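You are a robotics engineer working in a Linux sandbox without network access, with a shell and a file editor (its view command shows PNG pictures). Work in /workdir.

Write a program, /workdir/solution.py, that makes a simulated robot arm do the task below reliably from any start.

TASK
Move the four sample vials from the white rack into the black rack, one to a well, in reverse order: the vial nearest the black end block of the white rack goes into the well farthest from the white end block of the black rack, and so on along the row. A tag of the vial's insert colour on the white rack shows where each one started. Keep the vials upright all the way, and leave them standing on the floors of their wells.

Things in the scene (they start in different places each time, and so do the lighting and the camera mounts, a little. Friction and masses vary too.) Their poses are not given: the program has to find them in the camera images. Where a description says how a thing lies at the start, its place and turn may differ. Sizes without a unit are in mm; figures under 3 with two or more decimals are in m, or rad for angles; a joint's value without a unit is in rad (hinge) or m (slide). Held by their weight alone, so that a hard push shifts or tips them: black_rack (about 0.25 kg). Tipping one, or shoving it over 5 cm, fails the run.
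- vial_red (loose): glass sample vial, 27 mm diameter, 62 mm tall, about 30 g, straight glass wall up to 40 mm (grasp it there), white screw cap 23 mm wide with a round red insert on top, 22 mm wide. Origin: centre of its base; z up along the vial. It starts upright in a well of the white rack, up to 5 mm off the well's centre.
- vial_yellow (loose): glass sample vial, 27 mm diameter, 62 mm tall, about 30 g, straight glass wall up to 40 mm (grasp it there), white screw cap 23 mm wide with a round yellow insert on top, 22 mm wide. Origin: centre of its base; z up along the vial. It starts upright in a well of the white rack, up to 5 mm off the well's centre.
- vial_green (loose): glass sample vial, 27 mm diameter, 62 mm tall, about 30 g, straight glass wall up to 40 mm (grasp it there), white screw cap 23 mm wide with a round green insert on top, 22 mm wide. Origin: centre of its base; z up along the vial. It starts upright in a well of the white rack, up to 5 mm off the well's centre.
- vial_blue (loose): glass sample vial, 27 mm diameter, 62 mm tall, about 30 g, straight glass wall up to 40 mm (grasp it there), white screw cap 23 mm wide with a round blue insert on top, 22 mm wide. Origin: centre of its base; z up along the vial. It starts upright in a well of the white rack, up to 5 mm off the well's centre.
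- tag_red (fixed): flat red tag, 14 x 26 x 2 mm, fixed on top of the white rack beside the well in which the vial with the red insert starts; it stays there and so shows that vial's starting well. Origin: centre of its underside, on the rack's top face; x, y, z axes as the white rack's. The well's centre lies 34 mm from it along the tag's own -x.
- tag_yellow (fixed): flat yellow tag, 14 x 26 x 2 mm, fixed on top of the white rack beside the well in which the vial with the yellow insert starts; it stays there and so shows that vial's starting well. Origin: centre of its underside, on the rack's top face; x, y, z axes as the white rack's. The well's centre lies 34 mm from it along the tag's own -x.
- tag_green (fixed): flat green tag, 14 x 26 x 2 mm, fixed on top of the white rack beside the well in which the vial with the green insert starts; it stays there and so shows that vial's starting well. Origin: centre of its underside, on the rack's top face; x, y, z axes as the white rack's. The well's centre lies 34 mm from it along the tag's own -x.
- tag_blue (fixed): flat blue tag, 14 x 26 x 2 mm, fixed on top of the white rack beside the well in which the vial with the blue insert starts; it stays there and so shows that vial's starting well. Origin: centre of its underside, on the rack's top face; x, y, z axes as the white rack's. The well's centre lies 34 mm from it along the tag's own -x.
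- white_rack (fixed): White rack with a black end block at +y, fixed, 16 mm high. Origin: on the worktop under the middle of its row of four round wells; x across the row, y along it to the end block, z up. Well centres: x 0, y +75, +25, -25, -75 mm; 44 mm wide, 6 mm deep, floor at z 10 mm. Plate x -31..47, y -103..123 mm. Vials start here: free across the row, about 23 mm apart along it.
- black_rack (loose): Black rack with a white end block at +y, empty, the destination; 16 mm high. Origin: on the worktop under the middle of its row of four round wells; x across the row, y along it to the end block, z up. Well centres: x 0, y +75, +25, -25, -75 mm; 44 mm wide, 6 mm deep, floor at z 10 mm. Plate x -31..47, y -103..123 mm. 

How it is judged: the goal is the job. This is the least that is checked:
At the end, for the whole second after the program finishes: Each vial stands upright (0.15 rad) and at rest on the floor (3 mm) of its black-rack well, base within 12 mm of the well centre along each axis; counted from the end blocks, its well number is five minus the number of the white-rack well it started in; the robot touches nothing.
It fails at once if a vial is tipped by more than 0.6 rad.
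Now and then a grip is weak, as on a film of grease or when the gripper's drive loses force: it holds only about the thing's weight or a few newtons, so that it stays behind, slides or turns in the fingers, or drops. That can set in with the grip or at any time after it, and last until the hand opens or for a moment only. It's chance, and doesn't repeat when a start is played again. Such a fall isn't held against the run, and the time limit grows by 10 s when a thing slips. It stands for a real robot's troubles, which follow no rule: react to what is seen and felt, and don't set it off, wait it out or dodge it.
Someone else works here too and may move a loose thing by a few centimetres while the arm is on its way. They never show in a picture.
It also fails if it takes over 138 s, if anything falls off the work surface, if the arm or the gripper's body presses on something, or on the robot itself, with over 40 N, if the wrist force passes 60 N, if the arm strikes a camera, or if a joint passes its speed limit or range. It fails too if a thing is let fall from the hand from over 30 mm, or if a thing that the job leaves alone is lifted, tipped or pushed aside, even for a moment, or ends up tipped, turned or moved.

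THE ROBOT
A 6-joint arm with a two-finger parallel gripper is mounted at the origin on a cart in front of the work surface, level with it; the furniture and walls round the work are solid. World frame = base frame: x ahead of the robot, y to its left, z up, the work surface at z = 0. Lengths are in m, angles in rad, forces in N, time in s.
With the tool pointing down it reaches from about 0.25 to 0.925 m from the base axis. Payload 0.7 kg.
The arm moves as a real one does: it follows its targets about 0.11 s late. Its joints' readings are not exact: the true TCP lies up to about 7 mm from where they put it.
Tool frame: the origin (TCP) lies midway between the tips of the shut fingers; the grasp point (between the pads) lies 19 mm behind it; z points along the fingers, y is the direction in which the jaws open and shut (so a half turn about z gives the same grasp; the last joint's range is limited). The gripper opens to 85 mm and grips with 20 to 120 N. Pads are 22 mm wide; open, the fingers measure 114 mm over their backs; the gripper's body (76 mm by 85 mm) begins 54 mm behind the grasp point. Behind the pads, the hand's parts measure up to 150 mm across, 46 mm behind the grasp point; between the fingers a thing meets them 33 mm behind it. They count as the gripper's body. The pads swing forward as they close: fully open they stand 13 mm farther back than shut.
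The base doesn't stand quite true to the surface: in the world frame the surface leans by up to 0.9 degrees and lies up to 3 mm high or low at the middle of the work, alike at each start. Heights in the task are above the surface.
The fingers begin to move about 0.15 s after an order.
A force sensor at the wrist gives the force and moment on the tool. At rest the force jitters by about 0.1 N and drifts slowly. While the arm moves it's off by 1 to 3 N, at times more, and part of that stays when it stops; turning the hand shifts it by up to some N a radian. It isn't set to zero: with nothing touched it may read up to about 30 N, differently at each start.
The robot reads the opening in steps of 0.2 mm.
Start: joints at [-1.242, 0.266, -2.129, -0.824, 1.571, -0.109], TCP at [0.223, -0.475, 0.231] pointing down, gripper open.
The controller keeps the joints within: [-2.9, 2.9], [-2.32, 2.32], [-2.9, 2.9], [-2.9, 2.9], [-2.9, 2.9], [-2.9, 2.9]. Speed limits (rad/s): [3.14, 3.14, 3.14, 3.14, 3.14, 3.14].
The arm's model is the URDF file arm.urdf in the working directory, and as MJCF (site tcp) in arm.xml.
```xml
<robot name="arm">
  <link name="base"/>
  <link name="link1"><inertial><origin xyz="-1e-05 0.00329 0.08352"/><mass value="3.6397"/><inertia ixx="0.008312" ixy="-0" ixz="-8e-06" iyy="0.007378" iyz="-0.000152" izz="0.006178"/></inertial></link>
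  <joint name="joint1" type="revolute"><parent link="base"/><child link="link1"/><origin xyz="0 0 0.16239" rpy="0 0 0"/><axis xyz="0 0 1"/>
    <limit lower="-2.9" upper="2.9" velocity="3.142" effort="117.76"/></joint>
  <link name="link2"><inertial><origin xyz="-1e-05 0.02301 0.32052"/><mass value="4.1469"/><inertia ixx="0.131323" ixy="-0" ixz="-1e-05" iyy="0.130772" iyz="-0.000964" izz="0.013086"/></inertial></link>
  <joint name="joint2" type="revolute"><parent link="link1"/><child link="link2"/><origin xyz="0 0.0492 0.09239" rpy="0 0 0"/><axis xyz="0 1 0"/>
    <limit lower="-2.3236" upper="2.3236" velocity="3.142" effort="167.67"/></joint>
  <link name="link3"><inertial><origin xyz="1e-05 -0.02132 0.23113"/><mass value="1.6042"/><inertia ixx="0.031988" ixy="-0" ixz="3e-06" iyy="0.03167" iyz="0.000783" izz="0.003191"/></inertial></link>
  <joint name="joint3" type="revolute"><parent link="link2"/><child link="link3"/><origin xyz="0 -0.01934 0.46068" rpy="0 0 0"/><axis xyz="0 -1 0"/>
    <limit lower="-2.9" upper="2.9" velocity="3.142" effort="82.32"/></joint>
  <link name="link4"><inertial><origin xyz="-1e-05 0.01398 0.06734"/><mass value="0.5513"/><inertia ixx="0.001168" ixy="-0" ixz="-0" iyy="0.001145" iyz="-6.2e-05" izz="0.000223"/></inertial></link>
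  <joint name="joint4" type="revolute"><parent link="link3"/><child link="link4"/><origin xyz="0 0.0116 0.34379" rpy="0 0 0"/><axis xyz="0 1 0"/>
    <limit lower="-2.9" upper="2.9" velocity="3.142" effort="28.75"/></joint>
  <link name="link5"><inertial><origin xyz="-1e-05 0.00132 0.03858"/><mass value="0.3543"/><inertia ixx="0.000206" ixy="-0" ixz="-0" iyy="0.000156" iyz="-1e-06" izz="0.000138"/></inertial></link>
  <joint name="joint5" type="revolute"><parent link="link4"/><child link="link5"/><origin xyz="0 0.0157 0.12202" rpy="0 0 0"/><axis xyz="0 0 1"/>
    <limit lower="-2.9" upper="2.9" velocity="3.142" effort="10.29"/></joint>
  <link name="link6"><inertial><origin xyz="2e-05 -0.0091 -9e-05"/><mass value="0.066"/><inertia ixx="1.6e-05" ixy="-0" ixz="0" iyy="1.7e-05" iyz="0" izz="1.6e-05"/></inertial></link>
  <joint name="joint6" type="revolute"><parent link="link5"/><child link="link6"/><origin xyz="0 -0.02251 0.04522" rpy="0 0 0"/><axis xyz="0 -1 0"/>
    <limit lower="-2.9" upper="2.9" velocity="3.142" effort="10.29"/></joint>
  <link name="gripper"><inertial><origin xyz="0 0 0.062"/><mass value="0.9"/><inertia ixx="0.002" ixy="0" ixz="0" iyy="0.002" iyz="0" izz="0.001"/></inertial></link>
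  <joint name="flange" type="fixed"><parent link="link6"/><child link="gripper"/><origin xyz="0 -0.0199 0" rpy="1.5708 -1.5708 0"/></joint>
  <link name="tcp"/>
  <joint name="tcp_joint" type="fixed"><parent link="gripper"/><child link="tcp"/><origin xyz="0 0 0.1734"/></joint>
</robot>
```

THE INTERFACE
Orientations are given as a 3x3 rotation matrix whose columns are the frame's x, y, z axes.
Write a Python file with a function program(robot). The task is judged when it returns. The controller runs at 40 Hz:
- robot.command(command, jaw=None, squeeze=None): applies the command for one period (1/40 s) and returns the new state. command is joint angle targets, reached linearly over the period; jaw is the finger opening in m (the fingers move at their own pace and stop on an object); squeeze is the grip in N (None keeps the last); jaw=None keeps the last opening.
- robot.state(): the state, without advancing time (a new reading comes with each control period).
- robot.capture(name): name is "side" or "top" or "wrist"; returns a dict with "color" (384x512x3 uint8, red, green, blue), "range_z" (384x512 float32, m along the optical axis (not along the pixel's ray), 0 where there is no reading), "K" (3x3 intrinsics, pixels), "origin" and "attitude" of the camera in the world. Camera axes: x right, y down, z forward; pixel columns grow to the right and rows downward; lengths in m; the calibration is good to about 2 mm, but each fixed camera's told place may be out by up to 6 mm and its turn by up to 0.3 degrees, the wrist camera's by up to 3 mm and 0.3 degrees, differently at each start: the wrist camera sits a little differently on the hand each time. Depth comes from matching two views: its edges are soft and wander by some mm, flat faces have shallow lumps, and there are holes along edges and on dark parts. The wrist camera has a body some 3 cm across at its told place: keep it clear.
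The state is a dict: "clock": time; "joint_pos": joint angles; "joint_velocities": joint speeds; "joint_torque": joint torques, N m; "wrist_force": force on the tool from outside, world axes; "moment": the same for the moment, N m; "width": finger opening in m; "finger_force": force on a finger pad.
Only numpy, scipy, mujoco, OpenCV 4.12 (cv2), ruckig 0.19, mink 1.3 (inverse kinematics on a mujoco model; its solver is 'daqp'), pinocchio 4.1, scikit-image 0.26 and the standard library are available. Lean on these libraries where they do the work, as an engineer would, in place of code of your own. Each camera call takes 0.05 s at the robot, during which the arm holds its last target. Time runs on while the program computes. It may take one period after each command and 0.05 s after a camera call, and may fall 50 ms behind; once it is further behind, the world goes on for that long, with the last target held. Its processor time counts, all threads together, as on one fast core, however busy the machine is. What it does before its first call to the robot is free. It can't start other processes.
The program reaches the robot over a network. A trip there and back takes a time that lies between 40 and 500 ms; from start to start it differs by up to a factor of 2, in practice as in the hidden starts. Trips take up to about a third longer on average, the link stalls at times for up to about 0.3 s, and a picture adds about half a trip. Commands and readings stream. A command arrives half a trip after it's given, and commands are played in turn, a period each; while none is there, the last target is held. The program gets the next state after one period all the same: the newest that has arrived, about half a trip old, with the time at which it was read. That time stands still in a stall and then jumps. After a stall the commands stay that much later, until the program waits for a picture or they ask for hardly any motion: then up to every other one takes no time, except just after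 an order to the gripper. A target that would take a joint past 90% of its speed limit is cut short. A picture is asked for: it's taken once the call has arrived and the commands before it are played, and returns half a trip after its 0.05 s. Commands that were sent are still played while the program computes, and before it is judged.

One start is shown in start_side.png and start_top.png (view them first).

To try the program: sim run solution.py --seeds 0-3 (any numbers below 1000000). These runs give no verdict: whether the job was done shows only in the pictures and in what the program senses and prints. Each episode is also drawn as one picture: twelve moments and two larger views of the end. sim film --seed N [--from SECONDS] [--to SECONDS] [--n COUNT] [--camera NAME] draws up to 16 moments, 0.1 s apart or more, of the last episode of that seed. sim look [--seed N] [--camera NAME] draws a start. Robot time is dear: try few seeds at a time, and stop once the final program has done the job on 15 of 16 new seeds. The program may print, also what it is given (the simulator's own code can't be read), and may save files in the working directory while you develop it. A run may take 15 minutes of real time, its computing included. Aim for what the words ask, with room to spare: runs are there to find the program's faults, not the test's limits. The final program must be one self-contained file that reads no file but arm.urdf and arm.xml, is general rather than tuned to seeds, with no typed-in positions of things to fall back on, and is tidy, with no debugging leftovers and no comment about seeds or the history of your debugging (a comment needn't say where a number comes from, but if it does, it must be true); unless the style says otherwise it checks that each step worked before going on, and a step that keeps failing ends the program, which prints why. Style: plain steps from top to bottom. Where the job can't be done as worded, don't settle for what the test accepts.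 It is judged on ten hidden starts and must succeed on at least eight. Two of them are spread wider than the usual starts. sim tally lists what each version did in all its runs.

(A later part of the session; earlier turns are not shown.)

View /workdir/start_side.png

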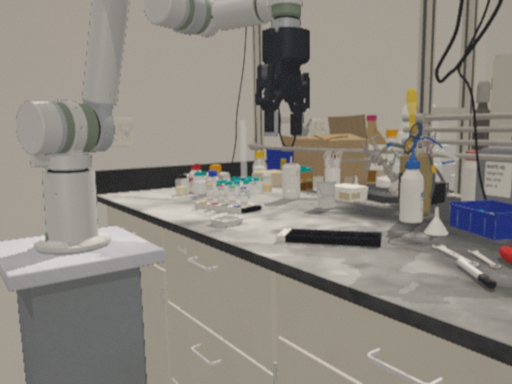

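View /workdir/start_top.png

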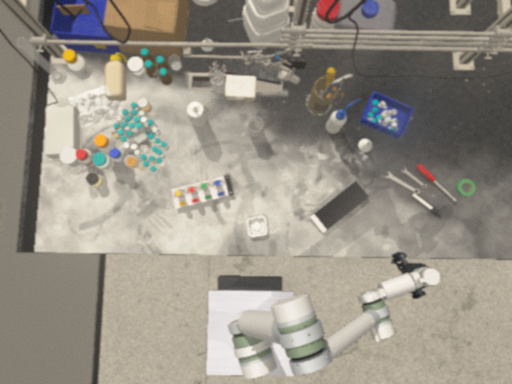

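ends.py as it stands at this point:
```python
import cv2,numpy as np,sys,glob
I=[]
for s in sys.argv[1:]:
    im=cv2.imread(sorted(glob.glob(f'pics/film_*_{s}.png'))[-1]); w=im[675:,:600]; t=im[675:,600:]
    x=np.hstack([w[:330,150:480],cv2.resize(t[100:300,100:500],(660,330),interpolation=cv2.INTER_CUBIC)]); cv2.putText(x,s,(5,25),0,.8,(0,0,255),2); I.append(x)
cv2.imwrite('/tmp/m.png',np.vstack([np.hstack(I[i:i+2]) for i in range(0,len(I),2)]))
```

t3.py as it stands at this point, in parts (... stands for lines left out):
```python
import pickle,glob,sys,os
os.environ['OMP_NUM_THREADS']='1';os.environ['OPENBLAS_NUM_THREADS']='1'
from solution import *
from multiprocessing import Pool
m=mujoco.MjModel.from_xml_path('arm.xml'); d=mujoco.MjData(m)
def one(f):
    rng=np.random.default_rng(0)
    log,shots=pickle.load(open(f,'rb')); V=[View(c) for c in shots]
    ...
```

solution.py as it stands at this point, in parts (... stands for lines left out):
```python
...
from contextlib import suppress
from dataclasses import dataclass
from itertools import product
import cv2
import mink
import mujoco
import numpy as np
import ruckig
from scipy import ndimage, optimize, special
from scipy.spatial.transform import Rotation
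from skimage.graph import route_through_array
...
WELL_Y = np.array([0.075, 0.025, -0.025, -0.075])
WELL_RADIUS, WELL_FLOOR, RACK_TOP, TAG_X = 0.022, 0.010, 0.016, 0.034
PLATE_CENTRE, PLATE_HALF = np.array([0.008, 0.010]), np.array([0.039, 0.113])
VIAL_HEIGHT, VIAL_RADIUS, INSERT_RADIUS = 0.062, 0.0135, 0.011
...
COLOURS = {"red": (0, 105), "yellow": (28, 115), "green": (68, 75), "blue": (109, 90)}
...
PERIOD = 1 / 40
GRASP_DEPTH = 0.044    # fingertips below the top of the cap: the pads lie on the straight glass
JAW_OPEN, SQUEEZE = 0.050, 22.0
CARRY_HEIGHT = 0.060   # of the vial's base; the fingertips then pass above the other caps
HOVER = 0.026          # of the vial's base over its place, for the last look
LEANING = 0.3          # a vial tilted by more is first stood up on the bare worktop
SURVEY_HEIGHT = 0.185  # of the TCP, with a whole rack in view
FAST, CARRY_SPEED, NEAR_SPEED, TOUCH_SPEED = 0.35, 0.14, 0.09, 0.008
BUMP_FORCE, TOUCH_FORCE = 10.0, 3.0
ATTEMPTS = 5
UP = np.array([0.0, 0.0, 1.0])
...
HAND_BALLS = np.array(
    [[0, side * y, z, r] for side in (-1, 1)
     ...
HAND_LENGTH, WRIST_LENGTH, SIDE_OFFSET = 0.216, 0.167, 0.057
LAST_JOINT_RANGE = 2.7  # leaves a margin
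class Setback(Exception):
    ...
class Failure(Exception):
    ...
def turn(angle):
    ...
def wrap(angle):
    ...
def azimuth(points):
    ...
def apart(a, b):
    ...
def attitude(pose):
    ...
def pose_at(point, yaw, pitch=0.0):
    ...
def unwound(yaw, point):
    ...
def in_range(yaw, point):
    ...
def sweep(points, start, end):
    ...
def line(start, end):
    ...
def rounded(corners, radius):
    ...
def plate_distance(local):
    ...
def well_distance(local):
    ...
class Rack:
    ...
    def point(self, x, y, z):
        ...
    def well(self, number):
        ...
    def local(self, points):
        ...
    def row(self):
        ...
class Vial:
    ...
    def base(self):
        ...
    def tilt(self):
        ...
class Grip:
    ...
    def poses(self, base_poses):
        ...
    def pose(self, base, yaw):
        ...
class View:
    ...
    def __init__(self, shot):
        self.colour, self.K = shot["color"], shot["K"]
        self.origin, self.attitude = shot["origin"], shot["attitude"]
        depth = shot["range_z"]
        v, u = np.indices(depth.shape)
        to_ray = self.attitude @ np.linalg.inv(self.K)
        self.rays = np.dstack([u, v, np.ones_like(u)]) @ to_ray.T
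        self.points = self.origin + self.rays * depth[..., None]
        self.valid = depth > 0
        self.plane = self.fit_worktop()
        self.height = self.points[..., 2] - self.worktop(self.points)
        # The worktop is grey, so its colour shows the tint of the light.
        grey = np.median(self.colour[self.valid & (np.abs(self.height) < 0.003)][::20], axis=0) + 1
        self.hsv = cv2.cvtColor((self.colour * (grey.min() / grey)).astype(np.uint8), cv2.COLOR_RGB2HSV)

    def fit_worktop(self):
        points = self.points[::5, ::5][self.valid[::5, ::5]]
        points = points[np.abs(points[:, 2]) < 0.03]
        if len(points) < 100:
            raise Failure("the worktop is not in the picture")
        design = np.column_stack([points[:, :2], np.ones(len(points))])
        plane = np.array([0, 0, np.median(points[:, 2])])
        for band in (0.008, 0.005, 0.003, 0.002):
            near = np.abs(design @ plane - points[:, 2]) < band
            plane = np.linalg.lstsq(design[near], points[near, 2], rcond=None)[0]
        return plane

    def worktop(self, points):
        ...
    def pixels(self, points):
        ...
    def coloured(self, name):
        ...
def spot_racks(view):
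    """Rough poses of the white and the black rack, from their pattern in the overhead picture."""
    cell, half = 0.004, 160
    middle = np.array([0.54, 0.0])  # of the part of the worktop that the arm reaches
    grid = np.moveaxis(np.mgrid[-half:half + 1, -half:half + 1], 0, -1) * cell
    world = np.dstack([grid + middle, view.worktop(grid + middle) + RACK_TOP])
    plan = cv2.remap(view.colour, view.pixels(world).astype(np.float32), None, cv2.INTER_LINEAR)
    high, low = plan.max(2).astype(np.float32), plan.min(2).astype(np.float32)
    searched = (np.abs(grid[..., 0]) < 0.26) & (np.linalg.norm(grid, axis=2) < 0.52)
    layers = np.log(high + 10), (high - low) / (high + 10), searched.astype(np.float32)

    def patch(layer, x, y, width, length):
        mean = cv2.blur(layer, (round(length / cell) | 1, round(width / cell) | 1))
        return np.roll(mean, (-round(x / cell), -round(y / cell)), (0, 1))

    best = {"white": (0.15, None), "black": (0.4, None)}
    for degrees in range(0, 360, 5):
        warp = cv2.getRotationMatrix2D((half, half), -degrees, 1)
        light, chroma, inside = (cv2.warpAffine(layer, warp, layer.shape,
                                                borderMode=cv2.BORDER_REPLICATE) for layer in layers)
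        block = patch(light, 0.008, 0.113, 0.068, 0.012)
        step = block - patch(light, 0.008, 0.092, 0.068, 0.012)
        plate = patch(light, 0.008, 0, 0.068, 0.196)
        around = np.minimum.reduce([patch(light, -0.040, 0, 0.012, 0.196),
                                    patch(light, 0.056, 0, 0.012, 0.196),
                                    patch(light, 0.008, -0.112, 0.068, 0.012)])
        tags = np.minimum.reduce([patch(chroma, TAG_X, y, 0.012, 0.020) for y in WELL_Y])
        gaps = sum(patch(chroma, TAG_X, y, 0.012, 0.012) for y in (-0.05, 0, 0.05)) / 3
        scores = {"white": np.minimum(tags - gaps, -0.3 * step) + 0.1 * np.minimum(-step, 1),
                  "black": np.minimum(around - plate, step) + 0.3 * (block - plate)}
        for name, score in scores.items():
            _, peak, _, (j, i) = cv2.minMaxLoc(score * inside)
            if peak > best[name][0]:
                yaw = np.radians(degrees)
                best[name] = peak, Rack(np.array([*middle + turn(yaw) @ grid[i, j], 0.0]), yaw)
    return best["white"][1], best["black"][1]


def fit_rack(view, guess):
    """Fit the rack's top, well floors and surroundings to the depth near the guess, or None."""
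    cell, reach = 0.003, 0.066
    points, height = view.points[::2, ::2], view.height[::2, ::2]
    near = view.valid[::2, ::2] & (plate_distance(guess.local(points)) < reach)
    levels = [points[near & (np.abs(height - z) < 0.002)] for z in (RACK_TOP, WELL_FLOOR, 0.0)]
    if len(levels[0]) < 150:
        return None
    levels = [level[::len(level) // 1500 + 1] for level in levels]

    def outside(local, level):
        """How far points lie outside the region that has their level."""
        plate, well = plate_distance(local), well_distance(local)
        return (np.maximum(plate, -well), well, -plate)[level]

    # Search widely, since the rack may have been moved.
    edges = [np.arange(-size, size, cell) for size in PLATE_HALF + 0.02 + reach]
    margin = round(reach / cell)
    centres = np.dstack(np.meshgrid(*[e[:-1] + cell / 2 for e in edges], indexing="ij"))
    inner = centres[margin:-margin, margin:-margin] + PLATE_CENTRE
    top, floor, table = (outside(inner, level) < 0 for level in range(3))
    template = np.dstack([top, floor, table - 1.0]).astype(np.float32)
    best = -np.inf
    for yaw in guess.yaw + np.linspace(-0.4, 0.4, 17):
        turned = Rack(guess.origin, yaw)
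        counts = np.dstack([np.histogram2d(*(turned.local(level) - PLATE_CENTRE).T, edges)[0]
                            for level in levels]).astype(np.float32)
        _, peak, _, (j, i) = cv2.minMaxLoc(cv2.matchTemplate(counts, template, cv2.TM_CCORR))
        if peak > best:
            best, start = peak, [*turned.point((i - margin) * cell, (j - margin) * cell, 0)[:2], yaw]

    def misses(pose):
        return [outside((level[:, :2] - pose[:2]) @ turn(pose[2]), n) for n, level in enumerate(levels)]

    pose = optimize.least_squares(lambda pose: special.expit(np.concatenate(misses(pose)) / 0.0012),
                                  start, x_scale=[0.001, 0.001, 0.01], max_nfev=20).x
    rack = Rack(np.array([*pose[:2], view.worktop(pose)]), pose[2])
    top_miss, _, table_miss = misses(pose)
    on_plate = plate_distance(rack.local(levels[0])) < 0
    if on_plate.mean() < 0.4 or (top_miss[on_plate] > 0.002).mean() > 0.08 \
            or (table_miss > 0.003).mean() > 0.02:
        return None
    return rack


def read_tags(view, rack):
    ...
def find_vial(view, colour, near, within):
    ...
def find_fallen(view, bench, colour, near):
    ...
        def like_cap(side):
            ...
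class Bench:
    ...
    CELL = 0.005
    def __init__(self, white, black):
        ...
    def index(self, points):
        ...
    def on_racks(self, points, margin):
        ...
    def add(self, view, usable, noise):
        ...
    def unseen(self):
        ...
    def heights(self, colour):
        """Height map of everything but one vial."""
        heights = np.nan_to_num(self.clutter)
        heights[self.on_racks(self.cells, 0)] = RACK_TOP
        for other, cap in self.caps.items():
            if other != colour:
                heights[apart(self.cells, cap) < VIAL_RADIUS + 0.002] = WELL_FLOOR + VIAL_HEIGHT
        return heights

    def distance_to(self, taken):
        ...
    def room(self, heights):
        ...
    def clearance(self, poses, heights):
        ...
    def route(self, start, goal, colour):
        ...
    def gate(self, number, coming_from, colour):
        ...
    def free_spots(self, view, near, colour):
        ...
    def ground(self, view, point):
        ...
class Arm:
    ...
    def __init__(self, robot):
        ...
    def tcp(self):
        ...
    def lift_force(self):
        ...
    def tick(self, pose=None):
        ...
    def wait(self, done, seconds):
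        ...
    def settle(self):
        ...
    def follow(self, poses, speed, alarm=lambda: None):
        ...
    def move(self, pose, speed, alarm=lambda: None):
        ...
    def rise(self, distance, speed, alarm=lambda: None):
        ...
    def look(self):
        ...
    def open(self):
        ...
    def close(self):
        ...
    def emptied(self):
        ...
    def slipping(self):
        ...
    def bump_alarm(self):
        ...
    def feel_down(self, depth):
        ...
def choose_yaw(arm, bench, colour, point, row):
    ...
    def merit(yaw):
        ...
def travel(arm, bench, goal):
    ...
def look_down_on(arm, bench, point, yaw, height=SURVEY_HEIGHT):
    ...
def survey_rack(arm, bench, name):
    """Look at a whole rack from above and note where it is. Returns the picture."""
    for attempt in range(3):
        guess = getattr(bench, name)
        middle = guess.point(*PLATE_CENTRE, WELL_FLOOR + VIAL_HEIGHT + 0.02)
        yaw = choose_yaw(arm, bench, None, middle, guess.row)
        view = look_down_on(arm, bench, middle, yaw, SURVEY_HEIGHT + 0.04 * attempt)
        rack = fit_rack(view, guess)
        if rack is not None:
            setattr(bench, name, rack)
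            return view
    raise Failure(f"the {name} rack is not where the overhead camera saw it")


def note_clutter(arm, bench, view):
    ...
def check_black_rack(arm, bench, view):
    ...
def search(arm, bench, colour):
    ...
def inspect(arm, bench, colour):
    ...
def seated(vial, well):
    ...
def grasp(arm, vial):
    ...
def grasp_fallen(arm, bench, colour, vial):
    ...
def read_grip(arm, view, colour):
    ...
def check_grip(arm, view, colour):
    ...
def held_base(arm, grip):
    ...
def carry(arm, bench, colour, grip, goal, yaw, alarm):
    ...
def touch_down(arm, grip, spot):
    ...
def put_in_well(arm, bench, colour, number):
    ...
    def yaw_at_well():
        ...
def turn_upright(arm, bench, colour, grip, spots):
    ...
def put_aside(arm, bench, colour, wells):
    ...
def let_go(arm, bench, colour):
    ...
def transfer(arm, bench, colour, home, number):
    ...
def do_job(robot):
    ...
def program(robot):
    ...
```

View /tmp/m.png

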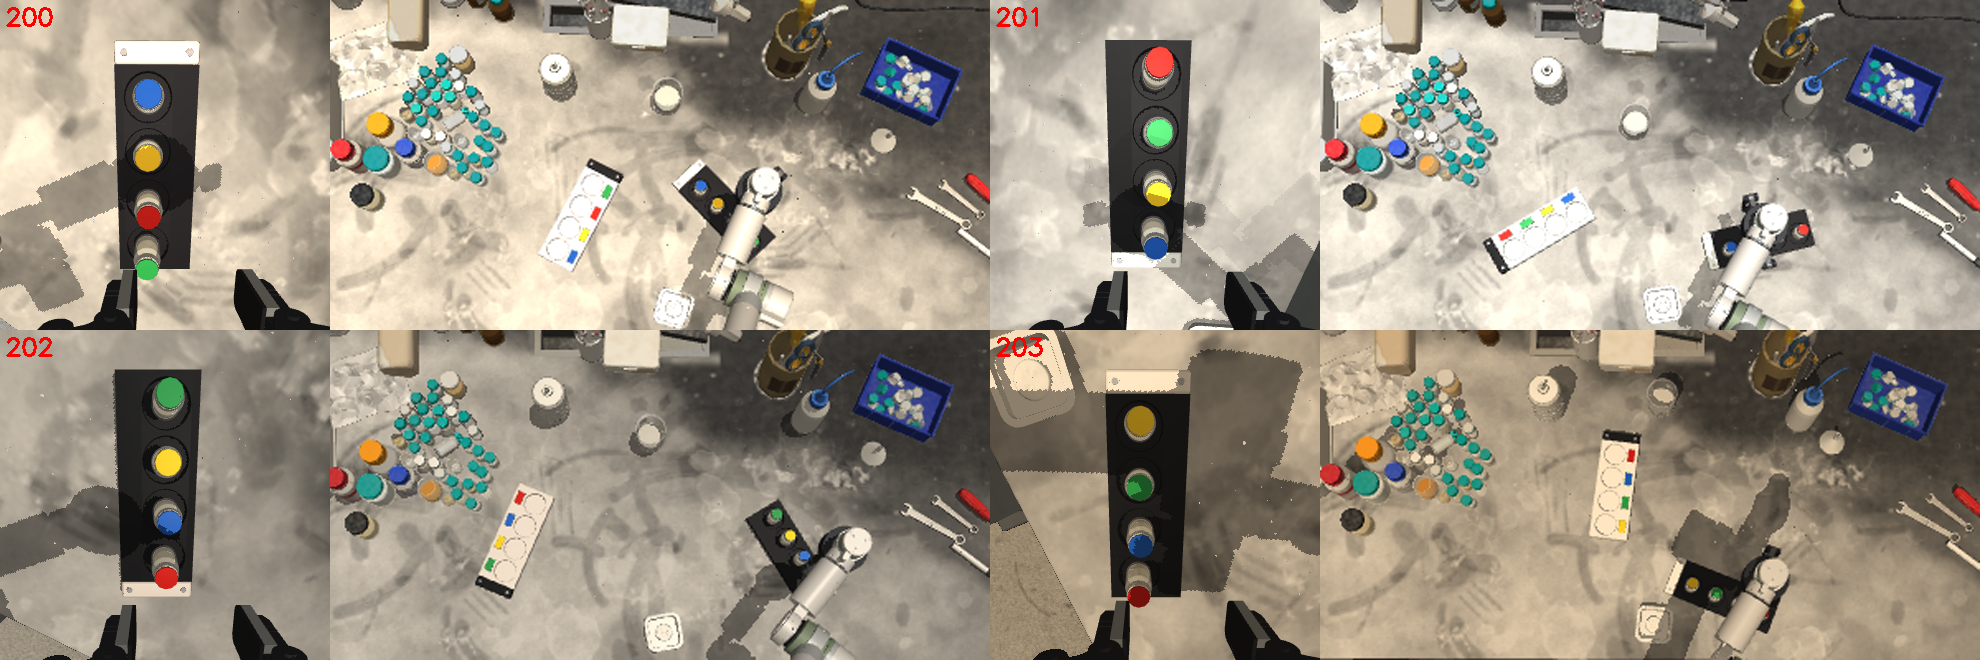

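```bash
cd /workdir; sim run solution.py --seeds 204-209 | grep -v drawn; python ends.py 204 205 206 207 208 209
```

View /tmp/m.png

```text
seed 204: ran (71.88 s, 3.66 s of it while the program computed)
  peaks (forces smoothed over 0.04 s; joint_speed as a share of its limit): {'wrist_N': 11.86, 'joint_speed': 0.31}
  printed:
    Done. Black rack from its end block: green, red, blue, yellow
seed 205: ran (6.51 s, 0.97 s of it while the program computed)
  peaks (forces smoothed over 0.04 s; joint_speed as a share of its limit): {'wrist_N': 2.33, 'joint_speed': 0.22}; upsets: ['black_rack was moved 21 mm at 1.9 s']
  printed:
    Stopped: the black rack is not where the overhead camera saw it
seed 206: ran (67.69 s, 4.26 s of it while the program computed)
  peaks (forces smoothed over 0.04 s; joint_speed as a share of its limit): {'wrist_N': 10.45, 'joint_speed': 0.54}; upsets: ['black_rack was moved 22 mm at 15.4 s']
  printed:
    Done. Black rack from its end block: blue, red, green, yellow
seed 207: ran (69.28 s, 4.29 s of it while the program computed)
  peaks (forces smoothed over 0.04 s; joint_speed as a share of its limit): {'wrist_N': 7.69, 'joint_speed': 0.52}; upsets: ['black_rack was moved 16 mm at 2.0 s']
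  printed:
    Done. Black rack from its end block: red, blue, green, yellow
seed 208: ran (87.08 s, 4.0 s of it while the program computed)
  peaks (forces smoothed over 0.04 s; joint_speed as a share of its limit): {'wrist_N': 9.85, 'joint_speed': 0.52}
  printed:
    33.7 s, red vial: the grip is weak; trying again
    Done. Black rack from its end block: green, yellow, red, blue
seed 209: ran (68.42 s, 4.2 s of it while the program computed)
  peaks (forces smoothed over 0.04 s; joint_speed as a share of its limit): {'wrist_N': 8.03, 'joint_speed': 0.29}
  printed:
    Done. Black rack from its end block: green, yellow, red, blue
6 run
```

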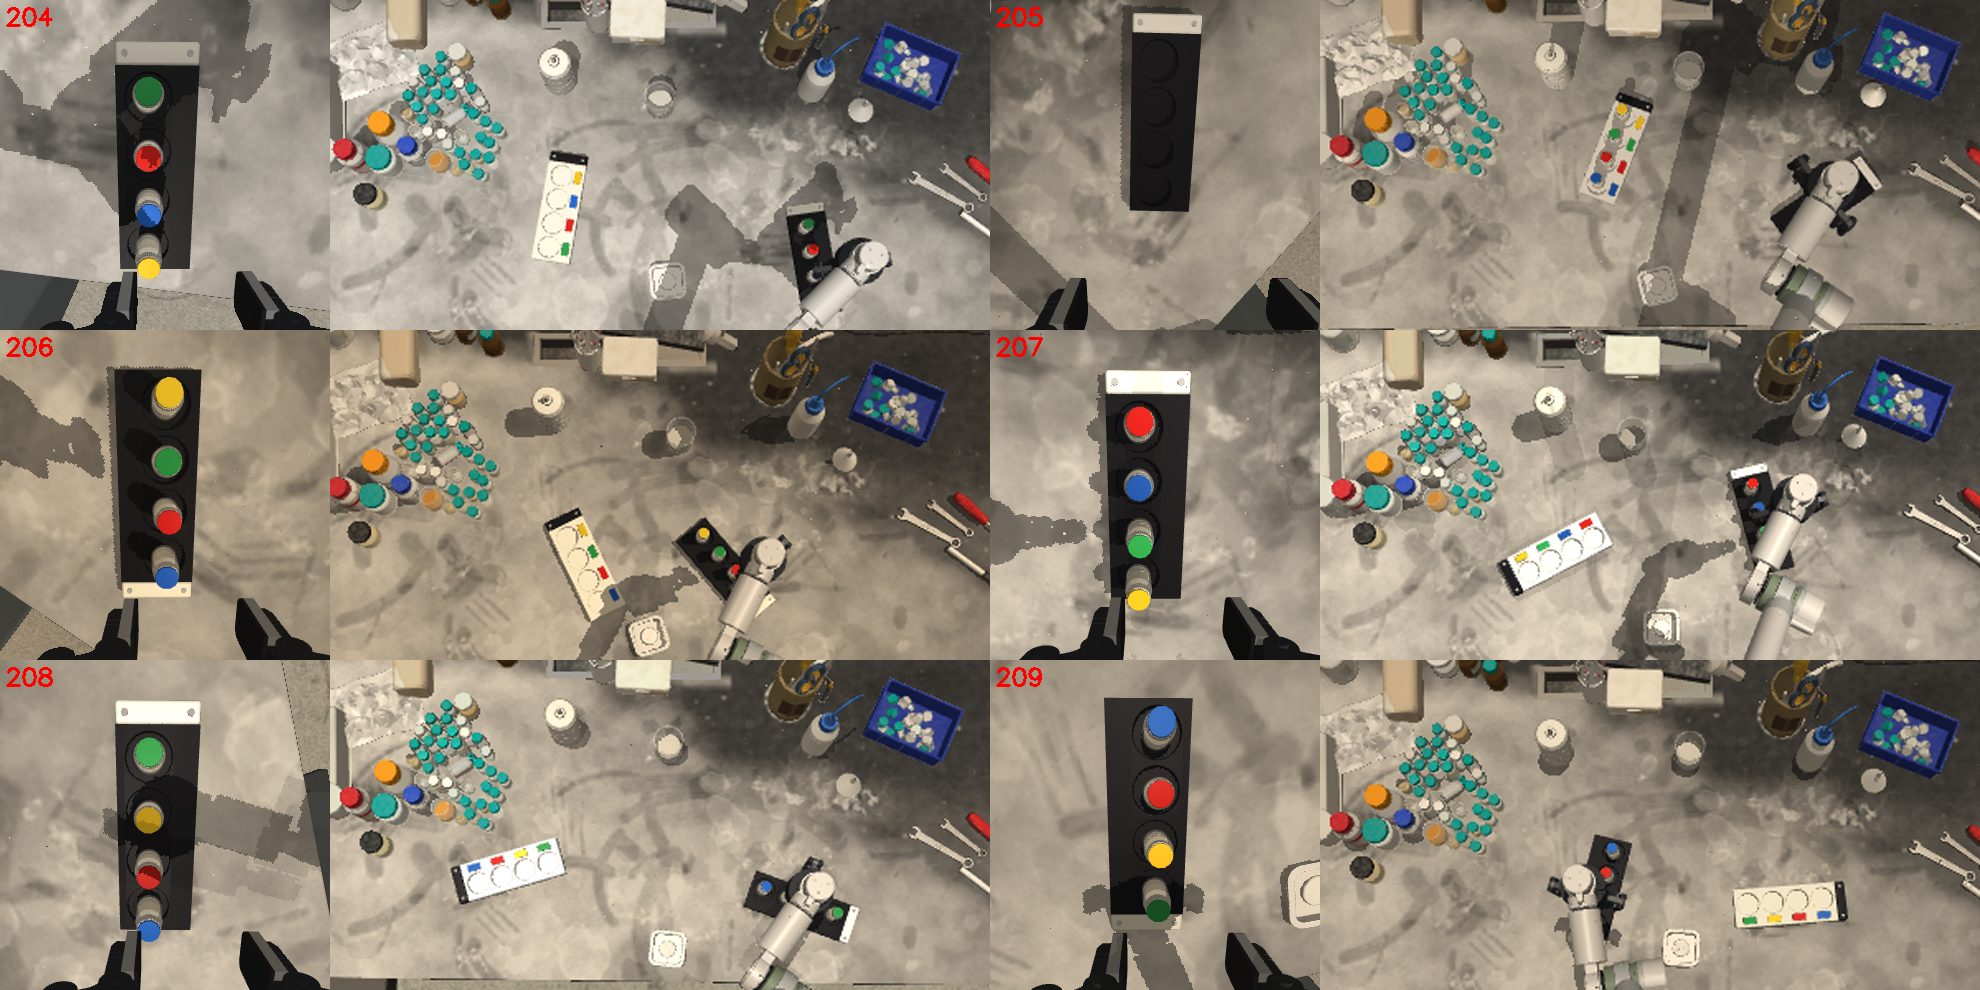

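```bash
cd /workdir; cat solution.py dev_tail.py > dev.py; sim run dev.py --seeds 205-205 | tee /tmp/a; cp $(grep -o 'd/run.*pkl' /tmp/a) d/dark.pkl; python - <<'E'
import pickle
from solution import *
log,shots=pickle.load(open('d/dark.pkl','rb')); ims=[]
v=View(shots[0]); w,b=spot_racks(v); print(b.origin,b.yaw)
for c in shots[1:4]:
    v=View(c)
    hm=cv2.applyColorMap(np.clip((v.height+.005)/.03*255,0,255).astype(np.uint8),cv2.COLORMAP_TURBO); hm[~v.valid]=0
    im=c['color'][...,::-1].copy()
    cv2.polylines(im,[v.pixels(np.array([b.point(x,y,.016) for x,y in [[-.031,.123],[-.031,-.103],[.047,-.103],[.047,.123]]])).astype(np.int32)],False,(0,255,0))
    ims.append(np.vstack([im,hm])); print(v.plane)
cv2.imwrite('/tmp/m.png',np.hstack(ims))
E
```

View /tmp/m.png

```text
seed 205: ran (6.76 s, 1.21 s of it while the program computed)
  peaks (forces smoothed over 0.04 s; joint_speed as a share of its limit): {'wrist_N': 2.4, 'joint_speed': 0.21}; upsets: ['black_rack was moved 21 mm at 2.2 s']
  printed:
      3.0 rack None
      4.1 rack None
      5.3 rack None
    Stopped: the black rack is not where the overhead camera saw it
    d/run_2210002.pkl
seed 205 drawn, picture: /workdir/pics/film_33_205.png
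1 run
[ 0.52038115 -0.30672317  0.        ] 0.6108652381980153
[-0.00311819  0.00897427  0.00236094]
[-0.00315686  0.0089476   0.0023129 ]
[-0.00321686  0.00898459  0.00229904]
```

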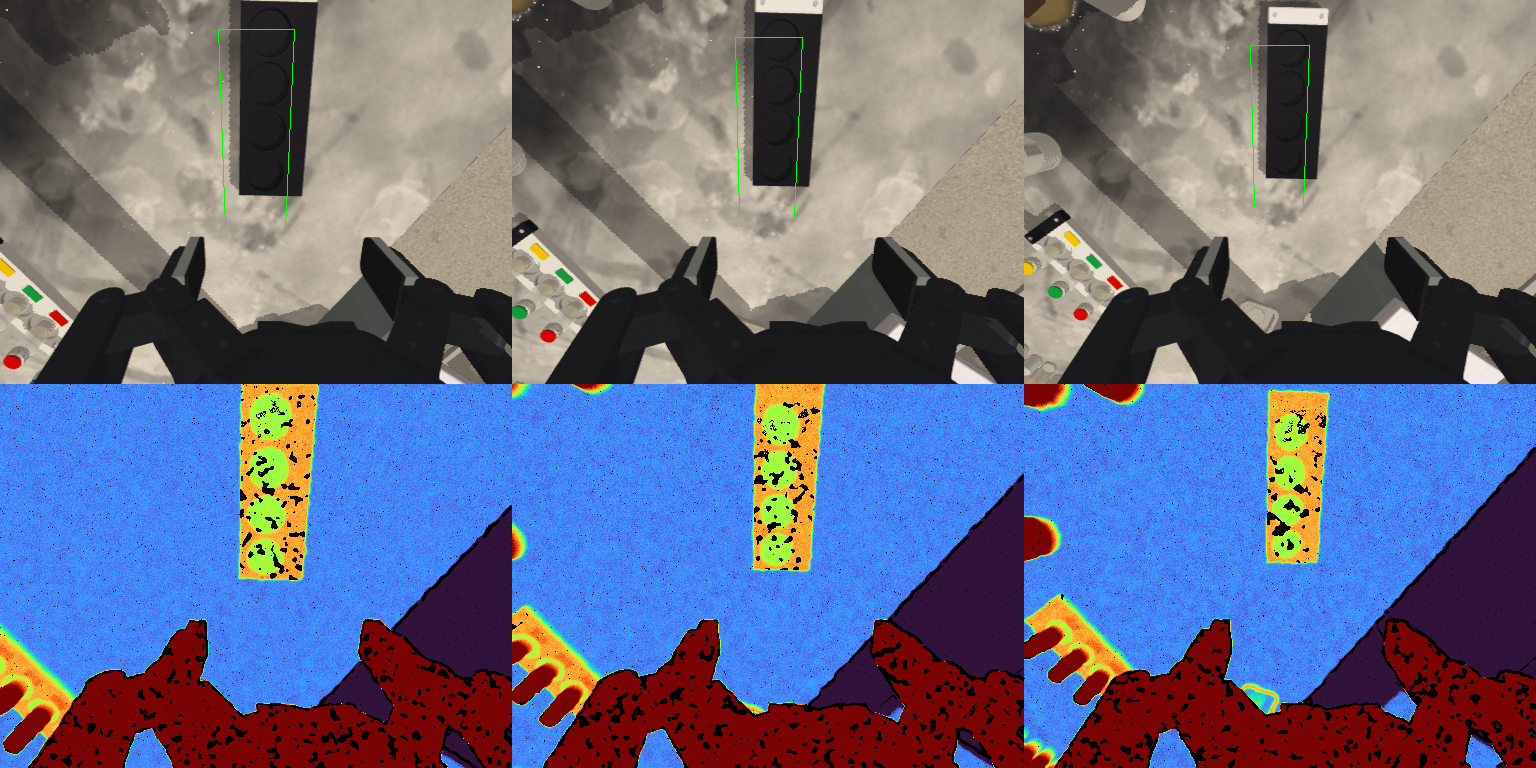

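```bash
cd /workdir; python - <<'E'
s=open('solution.py').read()
def rep(a,b):
    global s
    assert s.count(a)==1,(s.count(a),a)
    s=s.replace(a,b)
def cut(start,end,new):
    global s
    i=s.index(start); j=s.index(end,i); s=s[:i]+new+s[j:]
rep('''def fit_rack(view, guess):
    """Fit the rack's top, well floors and surroundings to the depth near the guess, or None."""
''','''def fit_rack(view, guess, turns=(0.0,)):
    """Fit the rack's top, well floors and surroundings to the depth near the guess, or None.

    The guess is tried with each of the turns about its middle.
    """
''')
cut('''    best = -np.inf
    for yaw in guess.yaw''','    def misses','''    best = -np.inf
    for yaw in guess.yaw + np.add.outer(turns, np.linspace(-0.4, 0.4, 17)).ravel():
        frame = Rack(guess.point(*PLATE_CENTRE, 0), yaw)
        counts = np.dstack([np.histogram2d(*frame.local(level).T, edges)[0] for level in levels])
        scores = cv2.matchTemplate(counts.astype(np.float32), template, cv2.TM_CCORR)
        _, peak, _, (j, i) = cv2.minMaxLoc(scores)
        if peak > best:
            shift = (np.array([i, j]) - margin) * cell - PLATE_CENTRE
            best, start = peak, [*frame.point(*shift, 0)[:2], yaw]

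''')
rep('''        rack = fit_rack(view, guess)
''','''        rack = fit_rack(view, guess, turns=(0.0, np.pi))  # overhead, the ends can be mistaken
''')
open('solution.py','w').write(s)
E
cat > t6.py <<'E'
import pickle,glob,os
os.environ['OMP_NUM_THREADS']='1';os.environ['OPENBLAS_NUM_THREADS']='1'
from solution import *
for f in ['d/dark.pkl']+sorted(glob.glob('d/run_*')):
    try: log,shots=pickle.load(open(f,'rb'))
    except Exception: continue
    w,b=spot_racks(View(shots[0])); o=[]
    for g,c in ((b,shots[1]),(w,shots[3]))[:1 if len(shots)<5 else 2]:
        v=View(c); fl=Rack(g.point(.016,.02,0),g.yaw+np.pi)
        o+=[r and round(wrap(r.yaw),3) for r in (fit_rack(v,g,(0,np.pi)),fit_rack(v,fl,(0,np.pi)))]
    print(f,[x and float(x) for x in o])
E
python t6.py; python t3.py 2>&1 | tail -12 | head -8
mkdir -p looks; for s in $(seq 300 419); do cp $(sim look --seed $s --camera top | cut -d' ' -f2) looks/$s.png; done; ls looks | wc -l
```

```text
d/dark.pkl [-2.552, -2.552]
d/run_2185506.pkl [1.442, 1.442, -3.039, -3.039]
d/run_2187698.pkl [-0.974, -0.974, -2.861, -2.861]
d/run_2187789.pkl [1.802, 1.802, -0.826, -0.826]
d/run_2187802.pkl [-2.327, -2.327, -2.96, -2.96]
d/run_2187939.pkl [3.054, 3.054, 0.141, 0.141]
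d/run_2189522.pkl [-0.572, -0.572, 2.822, 2.822]
d/run_2194455.pkl [-2.045, -2.045, -2.632, -2.632]
d/run_2194459.pkl [-0.572, -0.572, 2.82, 2.82]
d/run_2196447.pkl [1.012, 1.012, 2.264, 2.264]
d/run_2196454.pkl [-0.853, -0.853, 0.575, 0.575]
d/run_2196593.pkl [2.574, 2.574, -2.871, -2.871]
d/run_2196639.pkl [0.406, 0.406, -1.272, -1.272]
d/run_2200877.pkl [-0.547, -0.547, -2.352, -2.352]
d/run_2210002.pkl [-2.552, -2.552]
d/run_2200877.pkl 112.6 err 3.9 [ 2. 24.] 0.097
d/run_2200877.pkl 112.6 err 3.9 [ 2. 24.] 0.097
d/run_2200877.pkl 121.4 err 3.8 [-61.  74.] 0.077
d/run_2200877.pkl 121.4 err 3.8 [-61.  74.] 0.077
d/run_2200877.pkl 123.3 err 3.8 [ 3. 74.] 0.054
d/run_2200877.pkl 123.3 err 3.9 [ 3. 74.] 0.054
d/run_2200877.pkl 126.9 err 3.7 [ 3. 74.] 0.097
d/run_2200877.pkl 126.9 err 3.7 [ 3. 74.] 0.097
120
```

```bash
cd /workdir; cat > t7.py <<'E'
import pickle,glob,os,inspect as I
os.environ['OMP_NUM_THREADS']='1';os.environ['OPENBLAS_NUM_THREADS']='1'
import solution
from solution import *
from multiprocessing import Pool
src=I.getsource(solution.spot_racks).replace('            if peak > best[name][0]:','            ALL[name].append((score*inside,degrees))\n            if peak > best[name][0]:')
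ALL={}; exec(src)
c=pickle.load(open(sorted(glob.glob('d/start*'))[0],'rb'))['top']
def one(f):
    ALL.update(white=[],black=[]); im=cv2.imread(f); c['color']=im[...,::-1].copy(); v=View(c); R=dict(zip(('white','black'),spot_racks(v))); o=[]
    g=np.moveaxis(np.mgrid[-160:161,-160:161],0,-1)*.004
    for n,r in R.items():
        if r is None: o+=[0,0]; continue
        o+=[max(s.max() for s,d in ALL[n]),max(s[apart(g@turn(np.radians(d)).T+[.54,0],r.origin)>.06].max() for s,d in ALL[n])]
        cv2.polylines(im,[v.pixels(np.array([r.point(x,y,.016) for x,y in [[-.031,.123],[-.031,-.103],[.047,-.103],[.047,.123]]])).round().astype(np.int32)],False,(0,255,0))
    return f,np.array(o),im[70:270,110:420],[r.origin[:2] for r in R.values() if r]
R=Pool(4).map(one,sorted(glob.glob('looks/*.png')))
W=sorted(R,key=lambda r:r[1][0]-r[1][1])[:5]; B=sorted(R,key=lambda r:r[1][2]-r[1][3])[:10]
for r in W+B: print(r[0],r[1].round(2))
P=np.array([p for r in R for p in r[3]]); print(P.min(0),P.max(0))
im=[r[2] for r in W+B]; cv2.imwrite('/tmp/m.png',np.vstack([np.hstack(im[i:i+5]) for i in (0,5,10)]))
E
python t7.py; python - <<'E'
import pickle
from solution import *
log,shots=pickle.load(open('d/run_2200877.pkl','rb')); V=[View(c) for c in shots[:2]]; b=fit_rack(V[1],spot_racks(V[0])[1]); print(b.origin)
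for c in shots[2:]:
    if c['t']<60:
        try: r=fit_rack(View(c),b)
        except Failure: continue
        if r: print(round(c['t'],1),(r.origin*1e3).round(1),round(r.yaw,3))
E
```

View /tmp/m.png

```text
looks/333.png [0.22 0.13 1.17 0.31]
looks/379.png [0.22 0.1  1.05 0.43]
looks/354.png [0.26 0.13 1.1  0.37]
looks/307.png [0.23 0.1  1.03 0.4 ]
looks/382.png [0.24 0.1  1.27 0.33]
looks/367.png [0.27 0.1  0.92 0.53]
looks/358.png [0.29 0.1  0.91 0.49]
looks/327.png [0.4  0.13 0.87 0.32]
looks/376.png [0.34 0.09 1.01 0.46]
looks/318.png [0.26 0.11 0.89 0.33]
looks/414.png [0.33 0.12 0.94 0.36]
looks/416.png [0.37 0.1  0.97 0.39]
looks/322.png [0.34 0.13 0.92 0.32]
looks/403.png [0.33 0.11 1.   0.39]
looks/379.png [0.22 0.1  1.05 0.43]
[ 0.36193313 -0.37052395] [0.68035314 0.37452277]
[ 4.64090154e-01 -2.11324083e-01 -1.72021223e-04]
6.1 [ 4.656e+02 -2.140e+02  1.000e-01] 5.732
14.4 [ 4.642e+02 -2.123e+02 -3.000e-01] 5.729
16.4 [ 4.650e+02 -2.134e+02 -2.000e-01] 5.739
17.6 [ 4.647e+02 -2.131e+02 -1.000e-01] 5.738
18.7 [ 4.645e+02 -2.130e+02 -2.000e-01] 5.733
27.0 [ 466.1 -211.1   -0.8] 5.736
30.8 [ 464.1 -209.9   -1.7] 5.728
35.9 [ 4.650e+02 -2.132e+02 -2.000e-01] 5.739
39.2 [ 4.650e+02 -2.132e+02 -3.000e-01] 5.74
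42.0 [ 464.2 -211.5   -0.7] 5.734
43.3 [ 464.1 -212.2   -0.5] 5.733
44.5 [ 4.638e+02 -2.118e+02 -4.000e-01] 5.736
45.9 [ 464.6 -211.8   -0.7] 5.728
49.4 [ 464.1 -211.5   -0.7] 5.737
50.0 [ 464.2 -211.4   -0.7] 5.737
51.8 [ 464.1 -212.7   -0.5] 5.731
56.3 [ 4.638e+02 -2.120e+02 -4.000e-01] 5.736
```

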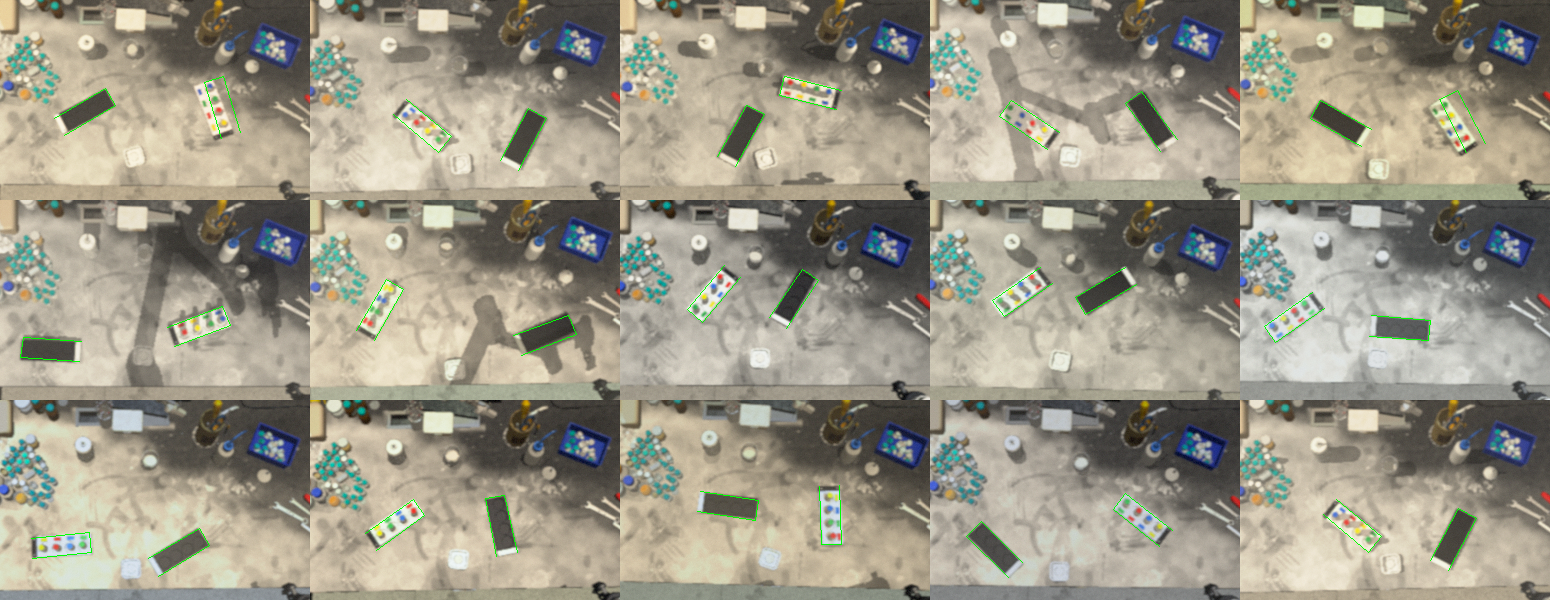

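```bash
cd /workdir; python - <<'E'
s=open('solution.py').read()
def rep(a,b):
    global s
    assert s.count(a)==1,(s.count(a),a)
    s=s.replace(a,b)
def cut(start,end,new):
    global s
    i=s.index(start); j=s.index(end,i); s=s[:i]+new+s[j:]
rep('''        self.colour, self.K = shot["color"], shot["K"]
        self.origin, self.attitude = shot["origin"], shot["attitude"]
''','''        self.K, self.origin, self.attitude = shot["K"], shot["origin"], shot["attitude"]
''')
cut('        grey = np.median','\n    def fit_worktop','''        grey = np.median(shot["color"][self.valid & (np.abs(self.height) < 0.003)][::20], axis=0) + 1
        self.colour = (shot["color"] * (grey.min() / grey)).astype(np.uint8)
        self.hsv = cv2.cvtColor(self.colour, cv2.COLOR_RGB2HSV)
''')
cut('''        scores = {"white"''','''                  "black"''','''        strip = patch(light, TAG_X, 0, 0.020, 0.196) - patch(light, 0.056, 0, 0.012, 0.196)
        scores = {"white": np.minimum(tags - gaps, -0.3 * step) + 0.1 * np.minimum(-step, 1) + 0.2 * strip,
''')
rep('''        heights = np.nan_to_num(self.clutter)
''','''        heights = np.nan_to_num(self.clutter) * ~self.on_racks(self.cells, 0.012)
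''')
open('solution.py','w').write(s)
E
sed -i 's/W=sorted(R,key=lambda r:r\[1\]\[0\]-r\[1\]\[1\])\[:5\]/W=sorted(R,key=lambda r:r[1][0]-r[1][1])[:8]+[r for r in R if "333" in r[0] or "382" in r[0]]/; s/\[:10\]/[:5]/' t7.py; python t7.py;  python - <<'E'
import pickle
from solution import *
log,shots=pickle.load(open('d/run_2200877.pkl','rb')); V=[View(c) for c in shots[:2]]; b=fit_rack(V[1],spot_racks(V[0])[1]); print(b.origin)
for c in shots[1:]:
    if c['t']>48:
        r=fit_rack(View(c),b)
        if r: print(round(c['t'],1),(r.origin*1e3).round(1),round(r.yaw,3),'camera heading',round(azimuth(c['attitude'][:,0]),2))
E
```

View /tmp/m.png

```text
looks/317.png [0.25 0.17 1.02 0.32]
looks/302.png [0.32 0.23 1.5  0.47]
looks/322.png [0.24 0.13 0.93 0.31]
looks/323.png [0.34 0.22 1.3  0.35]
looks/391.png [0.4  0.29 1.64 0.47]
looks/320.png [0.33 0.21 1.48 0.36]
looks/307.png [0.33 0.2  0.98 0.39]
looks/377.png [0.34 0.21 1.36 0.34]
looks/333.png [0.29 0.16 1.14 0.32]
looks/382.png [0.39 0.19 1.24 0.32]
looks/367.png [0.41 0.16 0.9  0.52]
looks/358.png [0.32 0.17 0.86 0.46]
looks/327.png [0.46 0.19 0.81 0.32]
looks/318.png [0.3  0.14 0.87 0.33]
looks/416.png [0.39 0.16 0.92 0.38]
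[ 0.36193313 -0.37335238] [0.68035314 0.37452277]
[ 4.64090210e-01 -2.11323896e-01 -1.72019406e-04]
49.4 [ 464.1 -211.5   -0.7] 5.737 camera heading 2.59
50.0 [ 464.2 -211.4   -0.7] 5.737 camera heading 2.59
51.8 [ 464.1 -212.7   -0.5] 5.731 camera heading 2.6
56.3 [ 4.638e+02 -2.120e+02 -4.000e-01] 5.736 camera heading 2.59
64.5 [ 4.636e+02 -2.109e+02 -4.000e-01] 5.716 camera heading -2.35
65.7 [ 4.651e+02 -2.122e+02 -3.000e-01] 5.737 camera heading -2.35
66.8 [ 4.650e+02 -2.128e+02 -3.000e-01] 5.741 camera heading -2.35
86.5 [ 467.8 -210.6   -1.4] 5.739 camera heading 0.79
89.8 [ 467.8 -210.8   -1.5] 5.736 camera heading 0.79
92.7 [ 4.664e+02 -2.138e+02 -4.000e-01] 5.735 camera heading -0.55
94.5 [ 466.3 -214.1   -0.5] 5.734 camera heading -0.55
98.2 [ 4.667e+02 -2.142e+02 -3.000e-01] 5.738 camera heading -0.55
100.7 [ 467.4 -211.1   -2.1] 5.737 camera heading 0.79
107.2 [ 4.669e+02 -2.139e+02 -4.000e-01] 5.734 camera heading -0.55
109.0 [ 466.8 -214.1   -0.5] 5.737 camera heading -0.55
112.6 [ 4.669e+02 -2.141e+02 -4.000e-01] 5.737 camera heading -0.55
121.4 [ 4.671e+02 -2.137e+02 -4.000e-01] 5.737 camera heading -0.55
123.3 [ 466.9 -213.6   -0.5] 5.734 camera heading -0.54
126.9 [ 4.673e+02 -2.139e+02 -4.000e-01] 5.741 camera heading -0.54
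128.4 [ 4.667e+02 -2.139e+02 -1.000e-01] 5.739 camera heading -0.54
```

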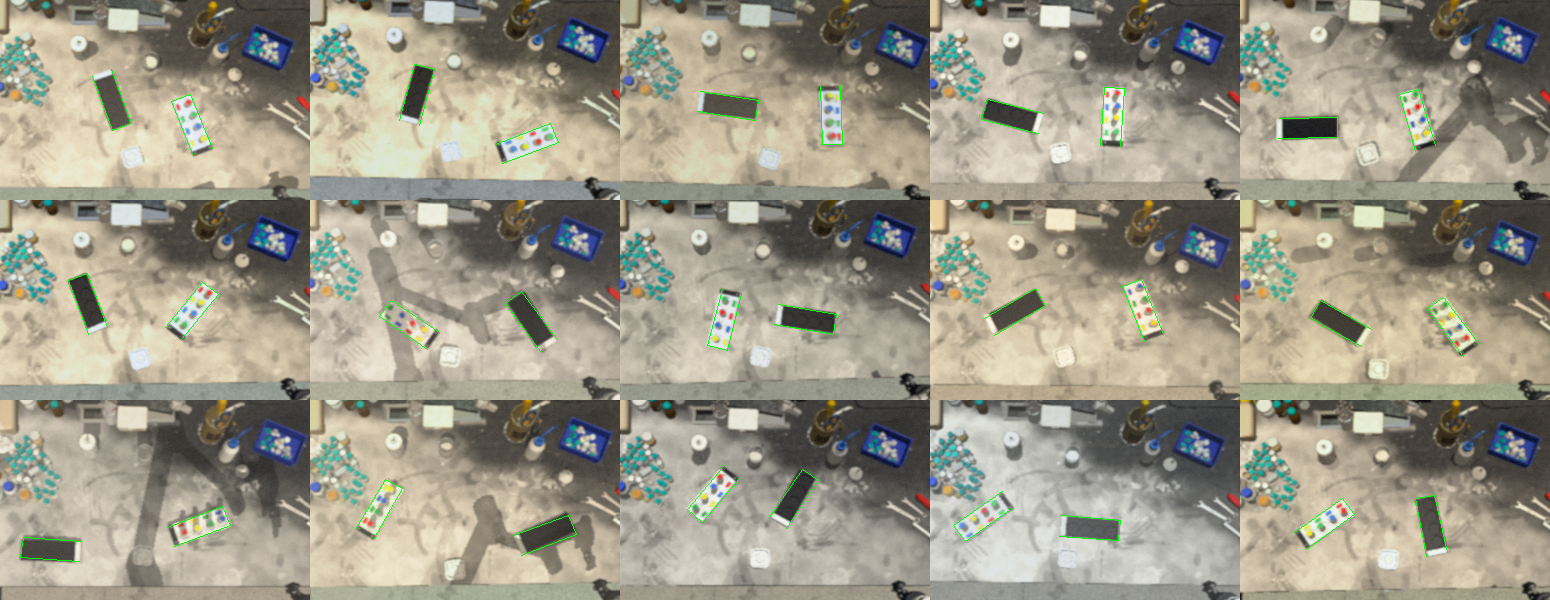

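```bash
cd /workdir; python - <<'E'
s=open('solution.py').read()
def cut(start,end,new):
    global s
    i=s.index(start); j=s.index(end,i); s=s[:i]+new+s[j:]
cut('''        strip = patch(''','''                  "black"''','''        caps = np.minimum.reduce([patch(chroma, 0, y, 0.036, 0.044) for y in WELL_Y])
        scores = {"white": np.minimum(tags - gaps, -0.3 * step) + 0.1 * np.minimum(-step, 1)
                  + np.minimum(caps, 0.15) + 0.3 * np.minimum(plate - around, 0.1),
''')
s=s.replace('best = {"white": (0.15, None), "black": (0.4, None)}','best = {"white": (0.2, None), "black": (0.4, None)}  # the least scores that count')
open('solution.py','w').write(s)
E
python t7.py; python t6.py | tr '\n' ' '
```

View /tmp/m.png

```text
looks/322.png [0.4  0.28 0.93 0.31]
looks/333.png [0.39 0.25 1.14 0.32]
looks/317.png [0.39 0.25 1.02 0.32]
looks/414.png [0.44 0.28 0.96 0.35]
looks/307.png [0.42 0.24 0.98 0.39]
looks/318.png [0.43 0.26 0.87 0.33]
looks/381.png [0.47 0.29 1.38 0.34]
looks/351.png [0.44 0.25 1.01 0.36]
looks/333.png [0.39 0.25 1.14 0.32]
looks/382.png [0.46 0.24 1.24 0.32]
looks/367.png [0.48 0.24 0.9  0.52]
looks/358.png [0.47 0.24 0.86 0.46]
looks/327.png [0.56 0.27 0.81 0.32]
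looks/318.png [0.43 0.26 0.87 0.33]
looks/416.png [0.53 0.27 0.92 0.38]
[ 0.36193313 -0.37335238] [0.68035314 0.37452277]
d/dark.pkl [-2.552, -2.552] d/run_2185506.pkl [1.442, 1.442, -3.039, -3.039] d/run_2187698.pkl [-0.974, -0.974, -2.861, -2.861] d/run_2187789.pkl [1.802, 1.802, -0.826, -0.826] d/run_2187802.pkl [-2.327, -2.327, -2.96, -2.96] d/run_2187939.pkl [3.054, 3.054, 0.141, 0.141] d/run_2189522.pkl [-0.572, -0.572, 2.822, 2.822] d/run_2194455.pkl [-2.045, -2.045, -2.632, -2.632] d/run_2194459.pkl [-0.572, -0.572, 2.82, 2.82] d/run_2196447.pkl [1.012, 1.012, 2.264, 2.264] d/run_2196454.pkl [-0.853, -0.853, 0.575, 0.575] d/run_2196593.pkl [2.574, 2.574, -2.871, -2.871] d/run_2196639.pkl [0.406, 0.406, -1.272, -1.272] d/run_2200877.pkl [-0.547, -0.547, -2.352, -2.352] d/run_2210002.pkl [-2.552, -2.552]
```

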